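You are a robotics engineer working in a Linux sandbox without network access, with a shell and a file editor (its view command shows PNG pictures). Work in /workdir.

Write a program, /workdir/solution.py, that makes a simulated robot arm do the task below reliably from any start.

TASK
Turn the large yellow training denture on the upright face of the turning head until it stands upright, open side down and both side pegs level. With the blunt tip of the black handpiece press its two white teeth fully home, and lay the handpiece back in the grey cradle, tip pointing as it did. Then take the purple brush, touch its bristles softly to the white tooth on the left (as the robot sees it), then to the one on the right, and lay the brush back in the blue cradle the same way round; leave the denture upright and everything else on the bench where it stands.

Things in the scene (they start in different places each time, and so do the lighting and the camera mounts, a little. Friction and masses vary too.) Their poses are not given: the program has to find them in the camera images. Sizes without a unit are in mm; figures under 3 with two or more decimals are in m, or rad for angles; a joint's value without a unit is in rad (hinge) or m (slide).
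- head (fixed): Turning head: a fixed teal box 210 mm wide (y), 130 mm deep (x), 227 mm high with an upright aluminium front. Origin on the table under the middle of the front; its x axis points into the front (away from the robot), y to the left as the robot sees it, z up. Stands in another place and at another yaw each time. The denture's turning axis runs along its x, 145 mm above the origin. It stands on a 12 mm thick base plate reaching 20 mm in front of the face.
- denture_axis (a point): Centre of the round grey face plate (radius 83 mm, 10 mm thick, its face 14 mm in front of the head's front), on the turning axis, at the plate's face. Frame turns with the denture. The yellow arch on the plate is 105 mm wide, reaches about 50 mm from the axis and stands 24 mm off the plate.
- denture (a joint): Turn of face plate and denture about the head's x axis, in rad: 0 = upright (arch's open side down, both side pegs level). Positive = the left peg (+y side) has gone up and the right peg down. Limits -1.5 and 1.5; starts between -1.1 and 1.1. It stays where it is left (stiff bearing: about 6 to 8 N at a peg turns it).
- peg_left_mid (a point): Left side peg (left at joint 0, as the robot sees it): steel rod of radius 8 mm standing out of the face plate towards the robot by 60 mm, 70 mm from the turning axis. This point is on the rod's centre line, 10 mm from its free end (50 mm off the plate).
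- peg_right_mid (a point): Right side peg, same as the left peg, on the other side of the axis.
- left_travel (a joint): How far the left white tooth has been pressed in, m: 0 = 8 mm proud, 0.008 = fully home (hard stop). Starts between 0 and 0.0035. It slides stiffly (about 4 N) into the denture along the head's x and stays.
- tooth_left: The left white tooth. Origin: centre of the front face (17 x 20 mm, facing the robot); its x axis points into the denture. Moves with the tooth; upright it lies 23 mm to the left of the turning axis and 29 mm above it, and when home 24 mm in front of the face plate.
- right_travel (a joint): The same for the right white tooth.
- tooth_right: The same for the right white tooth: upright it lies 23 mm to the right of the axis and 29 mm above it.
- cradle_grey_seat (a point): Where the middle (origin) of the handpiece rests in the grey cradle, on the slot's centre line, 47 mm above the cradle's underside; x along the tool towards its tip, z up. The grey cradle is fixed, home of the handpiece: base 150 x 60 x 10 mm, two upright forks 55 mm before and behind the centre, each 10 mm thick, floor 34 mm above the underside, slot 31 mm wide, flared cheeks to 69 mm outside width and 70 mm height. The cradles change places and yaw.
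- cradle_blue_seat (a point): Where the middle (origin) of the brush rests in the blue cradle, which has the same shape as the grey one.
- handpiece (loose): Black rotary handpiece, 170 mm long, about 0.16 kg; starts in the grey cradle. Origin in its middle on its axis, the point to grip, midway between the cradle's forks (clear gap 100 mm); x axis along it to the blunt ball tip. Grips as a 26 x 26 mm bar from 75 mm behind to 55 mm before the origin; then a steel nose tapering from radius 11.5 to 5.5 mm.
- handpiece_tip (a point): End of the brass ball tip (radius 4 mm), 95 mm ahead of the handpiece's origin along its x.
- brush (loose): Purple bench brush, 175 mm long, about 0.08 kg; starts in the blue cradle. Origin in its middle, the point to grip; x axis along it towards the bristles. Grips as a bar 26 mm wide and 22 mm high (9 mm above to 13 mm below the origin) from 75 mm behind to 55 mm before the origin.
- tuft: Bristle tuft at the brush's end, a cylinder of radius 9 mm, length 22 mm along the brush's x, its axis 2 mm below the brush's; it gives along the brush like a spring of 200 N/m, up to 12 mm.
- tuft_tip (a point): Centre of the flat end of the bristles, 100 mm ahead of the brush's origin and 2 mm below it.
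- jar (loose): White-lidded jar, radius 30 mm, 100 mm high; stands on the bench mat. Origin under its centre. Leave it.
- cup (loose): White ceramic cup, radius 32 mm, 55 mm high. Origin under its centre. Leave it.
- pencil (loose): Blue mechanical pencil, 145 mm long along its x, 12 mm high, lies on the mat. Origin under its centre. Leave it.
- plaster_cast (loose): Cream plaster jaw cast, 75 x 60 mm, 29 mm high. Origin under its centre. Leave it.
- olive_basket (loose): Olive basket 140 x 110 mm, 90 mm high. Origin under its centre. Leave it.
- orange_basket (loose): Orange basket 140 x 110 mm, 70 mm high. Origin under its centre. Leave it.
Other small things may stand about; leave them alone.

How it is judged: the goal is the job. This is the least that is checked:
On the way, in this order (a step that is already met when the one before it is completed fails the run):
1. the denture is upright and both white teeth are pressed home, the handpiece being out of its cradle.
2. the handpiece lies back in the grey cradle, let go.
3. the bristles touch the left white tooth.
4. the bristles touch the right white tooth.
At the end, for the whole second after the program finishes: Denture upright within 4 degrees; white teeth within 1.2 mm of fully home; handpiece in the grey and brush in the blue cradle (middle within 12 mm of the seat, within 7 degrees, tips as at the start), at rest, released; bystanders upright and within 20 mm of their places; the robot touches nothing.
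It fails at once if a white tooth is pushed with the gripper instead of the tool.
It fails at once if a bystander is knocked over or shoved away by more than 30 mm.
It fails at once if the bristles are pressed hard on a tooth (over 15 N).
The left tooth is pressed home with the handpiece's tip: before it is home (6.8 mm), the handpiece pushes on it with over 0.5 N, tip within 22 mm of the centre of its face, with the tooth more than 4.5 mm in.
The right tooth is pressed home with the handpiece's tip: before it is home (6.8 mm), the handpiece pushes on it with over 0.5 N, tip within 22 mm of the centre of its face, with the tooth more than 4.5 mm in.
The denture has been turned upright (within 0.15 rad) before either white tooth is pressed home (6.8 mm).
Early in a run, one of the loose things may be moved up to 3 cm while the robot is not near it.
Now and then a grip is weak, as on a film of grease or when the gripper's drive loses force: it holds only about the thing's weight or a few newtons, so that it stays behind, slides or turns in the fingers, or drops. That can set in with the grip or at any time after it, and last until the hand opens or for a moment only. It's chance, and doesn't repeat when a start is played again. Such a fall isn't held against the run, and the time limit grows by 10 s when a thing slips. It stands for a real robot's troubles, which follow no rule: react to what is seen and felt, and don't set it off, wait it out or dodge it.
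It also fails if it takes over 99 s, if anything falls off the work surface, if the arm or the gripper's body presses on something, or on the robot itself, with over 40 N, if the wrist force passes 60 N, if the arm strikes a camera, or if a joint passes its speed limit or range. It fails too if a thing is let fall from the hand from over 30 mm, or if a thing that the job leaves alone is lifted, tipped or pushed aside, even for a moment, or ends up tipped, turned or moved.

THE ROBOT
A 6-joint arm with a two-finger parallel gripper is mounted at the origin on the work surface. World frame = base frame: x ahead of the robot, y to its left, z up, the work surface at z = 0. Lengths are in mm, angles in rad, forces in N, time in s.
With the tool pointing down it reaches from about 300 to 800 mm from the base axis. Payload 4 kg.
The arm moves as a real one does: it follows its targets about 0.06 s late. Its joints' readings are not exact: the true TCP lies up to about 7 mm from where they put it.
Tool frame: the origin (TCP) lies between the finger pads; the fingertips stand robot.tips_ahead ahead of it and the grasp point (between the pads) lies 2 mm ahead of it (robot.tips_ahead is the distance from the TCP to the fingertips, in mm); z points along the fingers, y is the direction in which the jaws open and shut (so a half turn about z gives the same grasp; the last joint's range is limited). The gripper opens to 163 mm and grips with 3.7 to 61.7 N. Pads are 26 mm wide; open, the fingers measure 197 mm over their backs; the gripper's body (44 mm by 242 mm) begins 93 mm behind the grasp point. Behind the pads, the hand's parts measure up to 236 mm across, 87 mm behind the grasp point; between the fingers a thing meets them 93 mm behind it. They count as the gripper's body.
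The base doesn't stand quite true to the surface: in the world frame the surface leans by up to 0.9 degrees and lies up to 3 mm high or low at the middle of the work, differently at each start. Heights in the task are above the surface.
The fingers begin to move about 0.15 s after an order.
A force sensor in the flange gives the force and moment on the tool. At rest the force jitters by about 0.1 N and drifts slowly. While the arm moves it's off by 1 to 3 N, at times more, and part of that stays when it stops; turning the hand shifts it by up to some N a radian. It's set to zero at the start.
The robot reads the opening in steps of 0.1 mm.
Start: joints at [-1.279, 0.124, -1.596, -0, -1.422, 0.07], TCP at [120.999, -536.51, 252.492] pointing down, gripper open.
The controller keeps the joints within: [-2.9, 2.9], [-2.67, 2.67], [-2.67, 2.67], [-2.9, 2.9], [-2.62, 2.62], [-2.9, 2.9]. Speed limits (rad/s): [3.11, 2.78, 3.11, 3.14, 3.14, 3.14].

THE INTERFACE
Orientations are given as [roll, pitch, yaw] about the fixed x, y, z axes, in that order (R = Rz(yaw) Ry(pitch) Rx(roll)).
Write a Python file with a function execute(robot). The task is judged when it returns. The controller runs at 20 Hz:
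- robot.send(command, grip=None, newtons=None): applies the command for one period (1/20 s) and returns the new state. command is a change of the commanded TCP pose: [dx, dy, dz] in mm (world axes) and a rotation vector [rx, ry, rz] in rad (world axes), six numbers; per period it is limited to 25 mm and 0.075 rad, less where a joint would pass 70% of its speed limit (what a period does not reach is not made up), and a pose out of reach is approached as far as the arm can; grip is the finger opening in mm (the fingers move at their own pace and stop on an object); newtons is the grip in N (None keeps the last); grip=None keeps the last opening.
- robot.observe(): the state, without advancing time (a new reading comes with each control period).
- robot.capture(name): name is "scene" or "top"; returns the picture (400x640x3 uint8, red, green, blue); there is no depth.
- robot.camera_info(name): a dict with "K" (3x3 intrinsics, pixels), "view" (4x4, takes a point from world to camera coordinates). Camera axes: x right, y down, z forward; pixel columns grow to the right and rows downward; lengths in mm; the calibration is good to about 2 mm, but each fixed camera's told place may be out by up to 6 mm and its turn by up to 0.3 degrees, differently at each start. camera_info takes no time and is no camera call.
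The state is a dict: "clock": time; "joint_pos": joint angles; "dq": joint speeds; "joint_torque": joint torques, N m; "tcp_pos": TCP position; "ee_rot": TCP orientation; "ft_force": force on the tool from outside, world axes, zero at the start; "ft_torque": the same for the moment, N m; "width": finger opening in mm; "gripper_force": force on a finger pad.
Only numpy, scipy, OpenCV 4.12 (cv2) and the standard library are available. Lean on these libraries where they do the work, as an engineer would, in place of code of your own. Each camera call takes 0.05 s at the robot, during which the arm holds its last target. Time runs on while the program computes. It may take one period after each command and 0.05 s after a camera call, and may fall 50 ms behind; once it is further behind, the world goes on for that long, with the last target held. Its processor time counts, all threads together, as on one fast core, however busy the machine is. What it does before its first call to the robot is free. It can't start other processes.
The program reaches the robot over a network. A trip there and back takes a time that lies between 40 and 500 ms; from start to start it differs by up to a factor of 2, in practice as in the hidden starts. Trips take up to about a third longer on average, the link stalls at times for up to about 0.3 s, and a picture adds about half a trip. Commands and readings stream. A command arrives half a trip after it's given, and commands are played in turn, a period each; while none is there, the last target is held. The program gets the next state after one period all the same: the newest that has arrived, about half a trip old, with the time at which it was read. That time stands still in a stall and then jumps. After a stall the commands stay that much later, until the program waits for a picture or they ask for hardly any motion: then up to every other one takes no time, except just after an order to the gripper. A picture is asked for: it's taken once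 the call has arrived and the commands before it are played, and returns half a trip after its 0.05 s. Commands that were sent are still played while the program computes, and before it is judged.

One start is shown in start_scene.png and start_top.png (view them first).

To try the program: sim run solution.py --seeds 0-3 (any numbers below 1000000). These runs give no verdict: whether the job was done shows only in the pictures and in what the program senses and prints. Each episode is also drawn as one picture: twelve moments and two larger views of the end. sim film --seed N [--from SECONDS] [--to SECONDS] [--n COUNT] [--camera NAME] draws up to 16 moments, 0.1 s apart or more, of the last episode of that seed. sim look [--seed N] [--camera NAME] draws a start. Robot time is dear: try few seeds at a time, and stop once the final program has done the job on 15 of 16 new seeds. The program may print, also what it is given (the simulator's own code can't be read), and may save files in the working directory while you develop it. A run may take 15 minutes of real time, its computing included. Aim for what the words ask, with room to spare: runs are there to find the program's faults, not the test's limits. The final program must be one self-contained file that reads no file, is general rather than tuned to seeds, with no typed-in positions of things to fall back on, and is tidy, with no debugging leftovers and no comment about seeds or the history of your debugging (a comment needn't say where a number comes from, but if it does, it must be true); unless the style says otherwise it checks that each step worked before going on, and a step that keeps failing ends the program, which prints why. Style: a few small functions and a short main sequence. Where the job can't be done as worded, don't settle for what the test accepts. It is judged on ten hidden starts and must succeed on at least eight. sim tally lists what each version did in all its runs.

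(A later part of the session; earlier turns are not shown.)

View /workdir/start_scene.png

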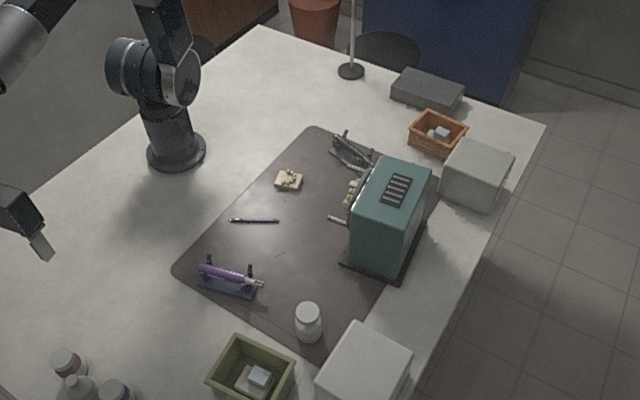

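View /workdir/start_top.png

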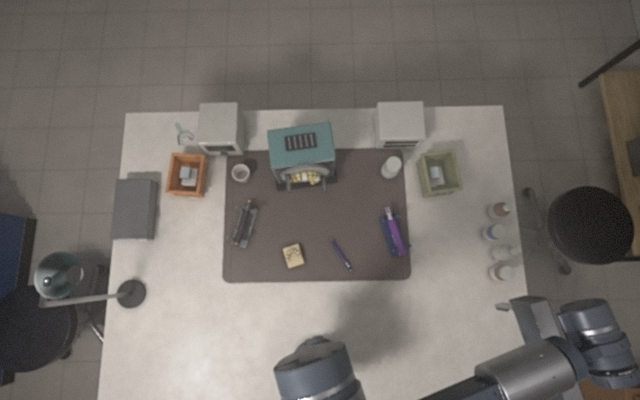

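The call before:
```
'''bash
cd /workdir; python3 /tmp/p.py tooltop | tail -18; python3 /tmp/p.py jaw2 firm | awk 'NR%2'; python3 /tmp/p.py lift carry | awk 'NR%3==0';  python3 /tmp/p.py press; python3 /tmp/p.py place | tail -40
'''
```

```text
tooltop 22.40 [-234.27 -288.8    74.  ] [-234.19 -289.2    75.92] [3.51 6.74 0.44] [ 0.02 -0.02  0.12] 0.4 0.0
tooltop 22.45 [-234.27 -288.8    73.6 ] [-234.19 -289.21   75.53] [3.74 6.27 0.17] [ 0.01 -0.04  0.14] 0.4 0.0
tooltop 22.50 [-234.27 -288.8    73.2 ] [-234.19 -289.2    75.13] [3.43 6.45 0.62] [ 0.03 -0.02  0.12] 0.4 0.0
tooltop 22.55 [-234.27 -288.8    72.8 ] [-234.19 -289.2    74.73] [3.62 6.39 0.46] [ 0.03 -0.01  0.12] 0.4 0.0
tooltop 22.60 [-234.27 -288.8    72.4 ] [-234.19 -289.2    74.33] [3.64 6.93 0.83] [ 0.03 -0.03  0.14] 0.4 0.0
tooltop 22.65 [-234.27 -288.8    72.  ] [-234.2  -289.2    73.93] [3.29 6.37 0.44] [ 0.03 -0.03  0.14] 0.4 0.0
tooltop 22.70 [-234.27 -288.8    71.6 ] [-234.19 -289.2    73.53] [3.41 6.24 0.51] [ 0.01 -0.01  0.13] 0.4 0.0
tooltop 22.75 [-234.27 -288.8    71.2 ] [-234.18 -289.23   73.24] [2.55 7.28 7.79] [0.12 0.34 0.11] 0.4 3.7
tooltop 22.80 [-234.27 -288.8    71.2 ] [-234.18 -289.24   73.18] [ 1.82  7.87 13.59] [0.13 0.53 0.1 ] 0.4 6.6
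tooltop 22.85 [-234.27 -288.8    71.2 ] [-234.17 -289.25   73.15] [ 0.81  8.07 15.39] [0.26 0.81 0.07] 0.4 7.6
tooltop 22.90 [-234.27 -288.8    71.2 ] [-234.16 -289.26   73.14] [ 0.56  8.69 17.01] [0.3  0.9  0.08] 0.4 8.2
tooltop 22.95 [-234.27 -288.8    71.2 ] [-234.16 -289.26   73.14] [ 0.53  8.81 17.09] [0.3  0.92 0.06] 0.4 8.2
tooltop 23.00 [-234.27 -288.8    71.2 ] [-234.16 -289.26   73.14] [ 0.15  8.55 16.96] [0.31 0.91 0.07] 0.4 8.2
tooltop 23.05 [-234.27 -288.8    71.2 ] [-234.16 -289.26   73.14] [ 0.38  8.94 16.74] [0.32 0.91 0.07] 0.4 8.2
tooltop 23.10 [-234.27 -288.8    71.2 ] [-234.17 -289.26   73.14] [ 0.3   8.53 17.03] [0.3  0.91 0.07] 0.4 8.2
tooltop 23.15 [-234.27 -288.8    71.2 ] [-234.16 -289.26   73.15] [-0.09  8.73 17.27] [0.31 0.9  0.08] 0.4 8.2
tooltop 23.20 [-234.27 -288.8    71.2 ] [-234.16 -289.26   73.14] [ 0.36  8.81 17.05] [0.31 0.89 0.08] 0.4 8.2
tooltop 23.25 [-234.27 -288.8    71.2 ] [-234.16 -289.26   73.14] [ 0.23  8.43 17.19] [0.3  0.9  0.07] 0.4 8.2
jaw2 25.15 [-232.79 -284.03   48.14] [-233.62 -283.43   47.77] [3.99 6.28 0.28] [ 0.04 -0.02  0.13] 60.0 0.0
jaw2 25.25 [-232.79 -284.03   48.14] [-233.51 -283.52   48.04] [4.19 6.46 0.25] [ 0.04 -0.02  0.13] 60.0 0.0
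jaw2 25.35 [-232.79 -284.03   48.14] [-233.31 -283.68   48.23] [ 3.73  6.17 -0.01] [ 0.03 -0.01  0.13] 59.7 0.0
jaw2 25.45 [-232.79 -284.03   48.14] [-232.95 -284.17   48.59] [-0.14 -5.95 -2.23] [-2.15  0.89  0.2 ] 46.9 5.4
jaw2 25.55 [-232.79 -284.03   48.14] [-233.04 -285.06   48.82] [ 0.01 -0.54 -3.58] [-1.35  0.71  0.15] 45.1 4.0
jaw2 25.65 [-232.79 -284.03   48.14] [-233.04 -285.06   48.81] [ 0.2  -0.55 -3.17] [-1.35  0.72  0.17] 45.1 4.0
jaw2 25.75 [-232.79 -284.03   48.14] [-233.05 -285.06   48.81] [ 0.05 -0.48 -3.17] [-1.36  0.72  0.16] 45.1 4.0
jaw2 25.85 [-232.79 -284.03   48.14] [-233.05 -285.06   48.81] [ 0.46 -0.5  -3.25] [-1.35  0.72  0.16] 45.1 4.0
jaw2 25.95 [-232.79 -284.03   48.14] [-233.04 -285.06   48.81] [ 0.16 -0.41 -2.76] [-1.35  0.72  0.16] 45.1 4.0
jaw2 26.04 [-232.79 -284.03   48.14] [-233.04 -285.07   48.82] [-0.03 -0.8  -3.05] [-1.36  0.73  0.15] 45.1 4.0
jaw2 26.15 [-232.79 -284.03   48.14] [-233.04 -285.06   48.81] [ 0.17 -0.43 -3.28] [-1.35  0.74  0.17] 45.1 4.0
jaw2 26.25 [-232.79 -284.03   48.14] [-233.04 -285.06   48.82] [ 0.15 -0.64 -3.31] [-1.36  0.73  0.16] 45.1 4.0
jaw2 26.35 [-232.79 -284.03   48.14] [-233.05 -285.06   48.81] [ 0.12 -0.79 -2.91] [-1.36  0.71  0.17] 45.1 4.0
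jaw2 26.45 [-232.87 -284.27   48.14] [-233.05 -285.06   48.81] [-0.19 -0.72 -3.03] [-1.36  0.73  0.15] 45.1 4.0
jaw2 26.55 [-233.02 -284.74   48.14] [-233.05 -285.06   48.81] [-0.09 -0.74 -2.95] [-1.36  0.72  0.15] 45.1 4.0
jaw2 26.65 [-233.16 -285.22   48.14] [-232.89 -285.19   48.96] [-0.03 -0.74 -2.61] [-1.35  0.72  0.17] 45.0 4.0
jaw2 26.75 [-233.31 -285.7    48.14] [-232.49 -285.51   49.33] [-0.24 -0.85 -3.04] [-1.36  0.7   0.16] 44.6 4.0
jaw2 26.85 [-233.46 -286.18   48.14] [-232.23 -285.86   49.64] [ 0.01 -0.71 -2.82] [-1.36  0.69  0.15] 44.1 4.0
jaw2 26.95 [-233.61 -286.66   48.14] [-232.22 -286.41   49.92] [ 0.49 -0.68 -3.4 ] [-1.39  0.63  0.16] 43.1 4.0
jaw2 27.05 [-233.75 -287.13   48.14] [-232.23 -287.     50.21] [ 0.3  -0.57 -3.13] [-1.4   0.62  0.18] 41.9 4.0
jaw2 27.15 [-233.9  -287.61   48.14] [-232.24 -287.6    50.52] [ 0.26 -1.31 -3.59] [-1.4   0.63  0.16] 40.8 4.0
jaw2 27.25 [-234.05 -288.09   48.14] [-232.25 -288.18   50.81] [ 0.26 -0.88 -3.43] [-1.39  0.63  0.18] 39.6 4.0
jaw2 27.35 [-234.2  -288.57   48.14] [-232.31 -288.73   50.95] [ 0.05 -0.92 -2.93] [-1.41  0.69  0.15] 38.5 4.0
firm 27.45 [-234.27 -288.8    48.14] [-232.45 -289.23   50.92] [ 0.2  -0.48 -3.64] [-1.37  0.74  0.16] 37.4 4.0
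firm 27.55 [-234.27 -288.8    48.14] [-233.91 -294.69   51.72] [-0.35 -5.39 -3.13] [-2.52  0.84  0.51] 25.9 44.9
firm 27.65 [-234.27 -288.8    48.14] [-233.75 -294.69   51.83] [ -6.48 -12.85  -4.44] [-3.81  2.02  0.51] 25.9 45.0
firm 27.75 [-234.27 -288.8    48.14] [-233.75 -294.68   51.83] [ -6.28 -12.77  -4.  ] [-3.81  2.    0.52] 25.9 45.0
firm 27.85 [-234.27 -288.8    48.14] [-233.75 -294.69   51.83] [ -6.49 -12.48  -4.06] [-3.8   2.02  0.52] 25.9 45.0
firm 27.94 [-234.27 -288.8    48.14] [-233.75 -294.69   51.83] [ -6.16 -12.56  -3.94] [-3.79  2.    0.53] 25.9 45.0
firm 28.05 [-234.27 -288.8    48.14] [-233.75 -294.69   51.83] [ -6.06 -12.78  -3.95] [-3.78  2.    0.52] 25.9 45.0
firm 28.15 [-234.27 -288.8    48.14] [-233.74 -294.68   51.83] [ -6.03 -12.63  -3.87] [-3.79  2.    0.52] 25.9 45.0
lift 28.35 [-234.27 -288.8    60.1 ] [-233.76 -294.68   51.84] [ -4.08 -14.91  -6.11] [-4.25  1.57  0.51] 25.9 45.0
lift 28.50 [-234.27 -288.8    86.1 ] [-234.64 -294.2    59.82] [ -3.02 -23.8   -9.84] [-6.2   1.56  0.58] 25.9 45.0
lift 28.64 [-234.27 -288.8   104.72] [-235.01 -290.44   84.92] [ 3.05  5.68 -1.97] [0.15 0.02 0.12] 25.9 44.9
lift 28.80 [-234.27 -288.8   106.14] [-233.31 -291.61  108.11] [ 3.96  6.69 -0.05] [ 0.03 -0.01  0.13] 25.9 44.9
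lift 28.95 [-234.27 -288.8   106.14] [-233.23 -290.96  109.15] [ 3.77  6.84 -2.39] [0.04 0.02 0.14] 25.9 44.9
lift 29.10 [-234.27 -288.8   106.14] [-233.68 -290.29  107.67] [ 4.    6.75 -2.43] [ 0.04 -0.02  0.13] 25.9 44.9
carry 29.78 [-234.12 -288.17  106.28] [-234.18 -289.27  106.87] [ 4.26  6.38 -1.71] [ 0.03 -0.02  0.12] 25.9 44.9
carry 29.93 [-231.81 -278.77  108.37] [-234.11 -288.21  106.37] [ 3.8   5.58 -1.97] [-0.02 -0.01  0.12] 25.9 44.9
carry 30.08 [-226.89 -258.74  112.81] [-232.55 -278.36  106.69] [ 3.61  5.46 -2.33] [-0.03  0.    0.13] 25.9 44.9
carry 30.23 [-219.73 -229.54  119.29] [-227.11 -257.74  112.85] [ 3.16  5.98 -1.83] [-0.02 -0.01  0.13] 25.9 44.9
carry 30.38 [-210.82 -193.27  127.34] [-219.48 -228.07  120.62] [ 3.93  6.81 -1.7 ] [-0.01 -0.    0.14] 25.9 44.9
carry 30.53 [-200.82 -152.53  136.38] [-210.69 -191.43  128.77] [ 3.25  5.66 -2.54] [0.01 0.   0.12] 25.9 44.9
carry 30.68 [-190.45 -110.27  145.76] [-200.76 -150.48  138.05] [ 3.97  7.24 -1.65] [ 0.03 -0.01  0.11] 25.9 44.9
carry 30.83 [-180.45  -69.54  154.8 ] [-190.39 -108.1   147.67] [ 2.58  6.27 -1.84] [ 0.04 -0.01  0.13] 25.9 44.9
carry 30.98 [-171.55  -33.26  162.85] [-180.36  -67.33  156.84] [ 3.69  6.21 -2.36] [ 0.06 -0.03  0.13] 25.9 44.9
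carry 31.13 [-164.38   -4.06  169.33] [-173.31  -30.78  163.05] [ 3.6   7.74 -2.87] [ 0.06 -0.02  0.14] 25.9 44.9
carry 31.28 [-159.46   15.96  173.77] [-167.24   -1.72  168.29] [ 3.65  8.01 -1.63] [ 0.08 -0.02  0.13] 25.9 44.9
carry 31.43 [-157.16   25.37  175.86] [-161.62   17.75  173.54] [ 2.9   8.3  -0.67] [ 0.09 -0.02  0.14] 25.9 44.9
carry 31.58 [-157.   26.  176.] [-157.55   25.9   177.59] [ 3.11  8.51 -1.7 ] [ 0.1  -0.04  0.14] 25.9 44.9
carry 31.73 [-157.   26.  176.] [-157.27   26.23  177.09] [ 2.37  8.2  -1.5 ] [ 0.05 -0.01  0.13] 25.9 44.9
carry 31.88 [-157.   26.  176.] [-157.43   26.24  176.45] [ 2.38  8.15 -2.07] [0.05 0.01 0.15] 25.9 44.9
press 32.56 [-157.   26.  176.] [-157.05   25.54  176.77] [ 2.84  8.22 -1.94] [ 0.05 -0.02  0.14] 25.9 44.9
press 32.61 [-157.   26.  176.] [-157.05   25.53  176.77] [ 2.72  8.37 -1.62] [ 0.04 -0.01  0.16] 25.9 44.9
press 32.66 [-157.   26.  176.] [-157.05   25.52  176.77] [ 2.73  8.06 -1.29] [ 0.02 -0.01  0.15] 25.9 44.9
press 32.71 [-157.   26.  176.] [-157.06   25.52  176.77] [ 2.58  8.47 -1.66] [ 0.05 -0.01  0.13] 25.9 44.9
press 32.76 [-157.   26.  176.] [-157.06   25.51  176.77] [ 2.77  8.35 -1.66] [ 0.04 -0.02  0.14] 25.9 44.9
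press 32.81 [-157.   26.  176.] [-157.06   25.51  176.77] [ 2.96  8.37 -1.66] [ 0.04 -0.01  0.15] 25.9 44.9
press 32.86 [-157.   26.  176.] [-157.05   25.51  176.78] [ 2.52  7.89 -1.59] [ 0.04 -0.01  0.14] 25.9 44.9
press 32.91 [-157.   26.  176.] [-157.06   25.51  176.77] [ 2.78  8.29 -1.74] [ 0.05 -0.02  0.16] 25.9 44.9
press 32.96 [-156.6   26.   176. ] [-157.05   25.51  176.77] [ 2.7   8.38 -1.86] [ 0.04 -0.01  0.15] 25.9 44.9
press 33.01 [-156.2   26.   176. ] [-157.06   25.51  176.77] [ 2.82  8.42 -1.77] [ 0.05 -0.02  0.13] 25.9 44.9
press 33.06 [-155.8   26.   176. ] [-156.96   25.51  176.82] [ 2.6   8.08 -1.59] [ 0.04 -0.01  0.15] 25.9 44.9
press 33.11 [-155.4   26.   176. ] [-156.62   25.49  176.94] [ 2.58  8.12 -1.69] [ 0.02 -0.    0.15] 25.9 44.9
press 33.16 [-155.   26.  176.] [-156.14   25.47  177.03] [ 2.62  8.34 -1.64] [ 0.04 -0.02  0.15] 25.9 44.9
press 33.21 [-154.6   26.   176. ] [-155.64   25.45  177.04] [ 2.85  8.26 -1.56] [ 0.03 -0.02  0.14] 25.9 44.9
press 33.26 [-154.2   26.   176. ] [-155.22   25.42  176.97] [ 3.    8.06 -1.5 ] [ 0.04 -0.02  0.14] 25.9 44.9
press 33.31 [-153.8   26.   176. ] [-154.86   25.41  176.87] [ 2.93  7.64 -1.53] [ 0.04 -0.01  0.15] 25.9 44.9
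press 33.36 [-153.4   26.   176. ] [-154.52   25.4   176.78] [ 2.64  8.28 -1.46] [ 0.03 -0.01  0.16] 25.9 44.9
press 33.41 [-153.   26.  176.] [-154.19   25.38  176.74] [ 2.7   7.85 -1.59] [ 0.02 -0.02  0.13] 25.9 44.9
press 33.46 [-152.6   26.   176. ] [-153.82   25.37  176.74] [ 2.69  8.06 -1.96] [ 0.03 -0.01  0.14] 25.9 44.9
press 33.51 [-152.2   26.   176. ] [-153.43   25.35  176.77] [ 2.69  8.16 -1.77] [ 0.05 -0.01  0.15] 25.9 44.9
press 33.56 [-151.8   26.   176. ] [-153.04   25.34  176.8 ] [ 2.45  8.52 -1.95] [0.04 0.   0.14] 25.9 44.9
press 33.61 [-151.4   26.   176. ] [-152.64   25.32  176.83] [ 2.27  8.2  -1.61] [ 0.04 -0.02  0.14] 25.9 44.9
press 33.66 [-151.   26.  176.] [-152.24   25.3   176.84] [ 2.9   8.27 -1.9 ] [0.04 0.01 0.14] 25.9 44.9
press 33.71 [-150.6   26.   176. ] [-151.86   25.28  176.84] [ 2.98  8.52 -2.04] [ 0.03 -0.01  0.14] 25.9 44.9
press 33.76 [-150.2   26.   176. ] [-151.47   25.26  176.84] [ 2.8   8.17 -2.28] [ 0.04 -0.02  0.15] 25.9 44.9
press 33.81 [-149.8   26.   176. ] [-151.08   25.24  176.83] [ 3.11  8.   -2.21] [ 0.05 -0.02  0.14] 25.9 44.9
press 33.86 [-149.4   26.   176. ] [-150.69   25.23  176.82] [ 2.96  8.44 -2.07] [ 0.03 -0.    0.13] 25.9 44.9
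press 33.91 [-149.   26.  176.] [-150.31   25.21  176.81] [ 2.57  7.98 -1.81] [0.02 0.01 0.13] 25.9 44.9
press 33.96 [-148.6   26.   176. ] [-149.91   25.26  176.8 ] [ 2.94  7.87 -2.09] [ 0.04 -0.01  0.13] 25.9 44.9
press 34.01 [-148.2   26.   176. ] [-149.53   25.3   176.79] [ 2.94  7.59 -2.22] [ 0.03 -0.01  0.15] 25.9 44.9
press 34.06 [-147.8   26.   176. ] [-149.13   25.29  176.8 ] [ 3.13  7.92 -1.74] [ 0.06 -0.01  0.14] 25.9 44.9
press 34.11 [-147.4   26.   176. ] [-148.74   25.27  176.79] [ 2.76  8.14 -2.35] [ 0.04 -0.    0.15] 25.9 44.9
press 34.16 [-147.   26.  176.] [-148.34   25.25  176.8 ] [ 2.85  7.85 -2.1 ] [ 0.03 -0.02  0.13] 25.9 44.9
press 34.21 [-146.6   26.   176. ] [-147.94   25.23  176.8 ] [ 2.78  7.91 -1.77] [ 0.05 -0.01  0.14] 25.9 44.9
press 34.26 [-146.2   26.   176. ] [-147.55   25.21  176.81] [ 2.87  7.82 -1.72] [ 0.02 -0.02  0.13] 25.9 44.9
press 34.31 [-145.8   26.   176. ] [-147.16   25.19  176.8 ] [ 2.57  7.73 -1.93] [ 0.03 -0.    0.15] 25.9 44.9
press 34.36 [-145.4   26.   176. ] [-146.76   25.18  176.8 ] [ 2.63  7.71 -1.61] [ 0.03 -0.03  0.14] 25.9 44.9
press 34.41 [-145.   26.  176.] [-146.37   25.16  176.8 ] [ 2.33  8.28 -1.79] [ 0.02 -0.    0.14] 25.9 44.9
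press 34.46 [-144.6   26.   176. ] [-145.97   25.14  176.8 ] [ 2.65  7.8  -1.6 ] [0.03 0.   0.13] 25.9 44.9
press 34.51 [-144.2   26.   176. ] [-145.58   25.12  176.8 ] [ 2.98  7.97 -1.7 ] [0.04 0.   0.14] 25.9 44.9
press 34.56 [-143.8   26.   176. ] [-145.18   25.11  176.8 ] [ 2.79  7.81 -1.46] [ 0.04 -0.    0.15] 25.9 44.9
press 34.61 [-143.4   26.   176. ] [-144.78   25.09  176.8 ] [ 2.67  7.83 -1.41] [ 0.04 -0.01  0.16] 25.9 44.9
press 34.66 [-143.   26.  176.] [-144.38   25.07  176.8 ] [ 3.24  7.81 -1.45] [ 0.01 -0.02  0.14] 25.9 44.9
press 34.71 [-142.6   26.   176. ] [-143.99   25.06  176.8 ] [ 2.31  7.54 -1.76] [ 0.05 -0.02  0.13] 25.9 44.9
press 34.76 [-142.2   26.   176. ] [-143.6    25.04  176.8 ] [ 2.48  7.45 -1.86] [ 0.04 -0.03  0.13] 25.9 44.9
press 34.81 [-141.8   26.   176. ] [-143.18   25.11  176.8 ] [ 3.24  8.11 -1.89] [ 0.04 -0.02  0.13] 25.9 44.9
press 34.86 [-141.4   26.   176. ] [-142.77   25.22  176.8 ] [ 3.15  7.73 -1.9 ] [ 0.03 -0.03  0.15] 25.9 44.9
press 34.91 [-141.   26.  176.] [-142.36   25.34  176.8 ] [ 2.99  7.92 -1.67] [ 0.04 -0.01  0.14] 25.9 44.9
press 34.96 [-140.6   26.   176. ] [-141.94   25.42  176.8 ] [ 2.75  7.56 -1.61] [0.04 0.   0.13] 25.9 44.9
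press 35.01 [-140.2   26.   176. ] [-141.43   25.49  176.8 ] [ 2.64  7.45 -1.48] [ 0.04 -0.02  0.14] 25.9 44.9
press 35.05 [-139.8   26.   176. ] [-141.05   25.54  176.79] [ 2.77  7.78 -1.88] [ 0.05 -0.02  0.15] 25.9 44.9
press 35.11 [-139.4   26.   176. ] [-140.58   25.58  176.8 ] [ 2.79  8.14 -1.5 ] [ 0.03 -0.02  0.15] 25.9 44.9
press 35.16 [-139.   26.  176.] [-140.17   25.59  176.8 ] [ 2.75  7.87 -1.55] [ 0.03 -0.02  0.15] 25.9 44.9
press 35.21 [-138.6   26.   176. ] [-139.77   25.61  176.8 ] [ 2.59  8.14 -1.83] [ 0.04 -0.01  0.15] 25.9 44.9
press 35.26 [-138.2   26.   176. ] [-139.36   25.62  176.8 ] [ 2.86  8.1  -1.88] [ 0.03 -0.02  0.15] 25.9 44.9
press 35.31 [-137.8   26.   176. ] [-138.96   25.63  176.8 ] [ 2.91  8.06 -1.77] [0.05 0.01 0.14] 25.9 44.9
press 35.36 [-137.4   26.   176. ] [-138.55   25.63  176.8 ] [ 2.84  8.11 -1.89] [ 0.05 -0.02  0.15] 25.9 44.9
press 35.41 [-137.   26.  176.] [-138.15   25.63  176.8 ] [ 3.1   8.04 -1.73] [ 0.03 -0.02  0.13] 25.9 44.9
press 35.46 [-136.6   26.   176. ] [-137.75   25.63  176.8 ] [ 2.9   8.04 -1.63] [ 0.04 -0.02  0.14] 25.9 44.9
press 35.51 [-136.2   26.   176. ] [-137.35   25.63  176.8 ] [ 2.6   7.78 -1.64] [ 0.03 -0.    0.14] 25.9 44.9
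press 35.56 [-135.8   26.   176. ] [-136.94   25.63  176.8 ] [ 2.83  7.79 -1.57] [ 0.04 -0.02  0.15] 25.9 44.9
press 35.61 [-135.4   26.   176. ] [-136.54   25.63  176.8 ] [ 2.75  7.84 -1.86] [ 0.04 -0.    0.13] 25.9 44.9
press 35.66 [-135.   26.  176.] [-136.13   25.63  176.8 ] [ 2.48  8.21 -1.99] [ 0.02 -0.01  0.16] 25.9 44.9
press 35.71 [-134.6   26.   176. ] [-135.72   25.63  176.8 ] [ 2.63  7.73 -1.45] [ 0.05 -0.    0.14] 25.9 44.9
press 35.76 [-134.2   26.   176. ] [-135.32   25.63  176.8 ] [ 2.75  8.09 -1.66] [ 0.04 -0.02  0.14] 25.9 44.9
press 35.81 [-133.8   26.   176. ] [-134.92   25.63  176.8 ] [ 2.93  8.16 -1.5 ] [ 0.04 -0.02  0.14] 25.9 44.9
press 35.86 [-133.4   26.   176. ] [-134.51   25.63  176.8 ] [ 2.58  8.29 -1.54] [ 0.03 -0.02  0.15] 25.9 44.9
press 35.91 [-133.   26.  176.] [-134.1    25.63  176.8 ] [ 2.61  8.17 -1.44] [ 0.03 -0.    0.15] 25.9 44.9
press 35.96 [-132.6   26.   176. ] [-133.7    25.63  176.8 ] [ 2.74  7.95 -0.99] [ 0.05 -0.01  0.13] 25.9 44.9
press 36.01 [-132.2   26.   176. ] [-133.29   25.63  176.8 ] [ 2.19  8.27 -1.92] [ 0.03 -0.02  0.15] 25.9 44.9
press 36.06 [-131.8   26.   176. ] [-132.88   25.63  176.8 ] [ 2.88  8.13 -1.6 ] [ 0.03 -0.01  0.14] 25.9 44.9
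press 36.11 [-131.4   26.   176. ] [-132.48   25.62  176.8 ] [ 2.58  7.83 -1.84] [ 0.04 -0.02  0.14] 25.9 44.9
press 36.16 [-131.   26.  176.] [-132.07   25.62  176.79] [ 2.83  8.38 -1.93] [ 0.03 -0.01  0.14] 25.9 44.9
press 36.21 [-130.6   26.   176. ] [-131.69   25.63  176.79] [ 1.62  7.84 -1.84] [0.05 0.25 0.13] 25.9 44.9
press 36.26 [-130.2   26.   176. ] [-131.4    25.63  176.69] [-1.21  8.68 -0.67] [0.09 0.73 0.16] 25.9 44.9
press 36.31 [-129.8   26.   176. ] [-131.12   25.63  176.56] [-1.35  8.65 -1.1 ] [0.11 0.73 0.19] 25.9 44.9
press 36.36 [-129.4   26.   176. ] [-130.78   25.64  176.5 ] [-1.38  8.58 -1.08] [0.12 0.76 0.18] 25.9 44.9
press 36.41 [-129.   26.  176.] [-130.37   25.64  176.48] [-1.22  8.36 -1.5 ] [0.11 0.78 0.17] 25.9 44.9
press 36.46 [-128.6   26.   176. ] [-129.93   25.64  176.51] [-1.37  8.29 -1.28] [0.12 0.82 0.17] 25.9 44.9
press 36.51 [-128.2   26.   176. ] [-129.49   25.64  176.53] [-1.38  8.23 -2.11] [0.12 0.85 0.16] 25.9 44.9
press 36.56 [-127.8   26.   176. ] [-129.04   25.64  176.55] [-1.26  8.76 -2.73] [0.1  0.85 0.16] 25.9 44.9
press 36.61 [-127.4   26.   176. ] [-128.61   25.64  176.57] [-1.76  8.45 -2.42] [0.1  0.86 0.17] 25.9 44.9
press 36.66 [-127.   26.  176.] [-128.19   25.64  176.58] [-1.46  8.03 -2.49] [0.11 0.87 0.16] 25.9 44.9
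press 36.71 [-126.6   26.   176. ] [-127.76   25.63  176.6 ] [-1.12  8.05 -2.51] [0.11 0.9  0.16] 25.9 44.9
press 36.76 [-126.2   26.   176. ] [-127.34   25.63  176.61] [-1.32  8.05 -2.89] [0.11 0.9  0.16] 25.9 44.9
press 36.81 [-125.8   26.   176. ] [-126.92   25.63  176.63] [-1.41  8.13 -2.8 ] [0.09 0.89 0.16] 25.9 44.9
press 36.86 [-125.4   26.   176. ] [-126.48   25.63  176.66] [-1.29  7.95 -3.  ] [0.1  0.88 0.16] 25.9 44.9
press 36.91 [-125.   26.  176.] [-126.05   25.62  176.7 ] [-1.62  7.9  -2.09] [0.1  1.01 0.14] 25.9 44.9
press 36.96 [-124.6   26.   176. ] [-125.89   25.63  176.67] [-4.37  8.41 -0.92] [0.1  1.47 0.16] 25.9 44.9
press 37.01 [-124.2   26.   176. ] [-125.81   25.63  176.59] [-6.35  8.2  -0.33] [0.14 1.7  0.18] 25.9 44.9
press 37.06 [-123.8   26.   176. ] [-125.73   25.64  176.54] [-7.98  8.36  0.42] [0.17 1.92 0.19] 25.9 44.9
press 37.11 [-123.8   26.   176. ] [-125.64   25.65  176.5 ] [-8.79  9.04  0.37] [0.26 2.12 0.25] 25.9 44.9
press 37.16 [-123.8   26.   176. ] [-125.29   25.71  176.47] [-10.08  11.63   0.75] [0.82 2.33 0.49] 25.9 44.9
press 37.21 [-123.8   26.   176. ] [-125.02   25.82  176.48] [ 1.39  8.97 -3.55] [0.33 0.92 0.31] 25.9 44.9
press 37.26 [-123.8   26.   176. ] [-125.1    25.93  176.33] [-9.94 14.04 -0.31] [1.2  2.42 0.64] 25.9 45.0
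press 37.31 [-123.8   26.   176. ] [-125.13   26.04  176.27] [-8.52 13.57 -2.07] [1.19 2.39 0.64] 25.9 45.0
press 37.36 [-123.8   26.   176. ] [-125.13   26.1   176.26] [-7.9  13.2  -3.05] [1.11 2.31 0.63] 25.9 45.0
press 37.41 [-123.8   26.   176. ] [-125.12   26.13  176.25] [-6.62 13.15 -4.04] [1.12 2.22 0.63] 25.9 45.0
press 37.46 [-123.8   26.   176. ] [-125.12   26.15  176.24] [-6.34 13.22 -4.26] [1.13 2.18 0.64] 25.9 45.0
press 37.51 [-123.8   26.   176. ] [-125.12   26.16  176.24] [-6.55 12.78 -4.73] [1.14 2.16 0.62] 25.9 45.0
press 37.56 [-123.8   26.   176. ] [-125.12   26.16  176.24] [-6.26 13.15 -4.42] [1.12 2.17 0.62] 25.9 45.0
```

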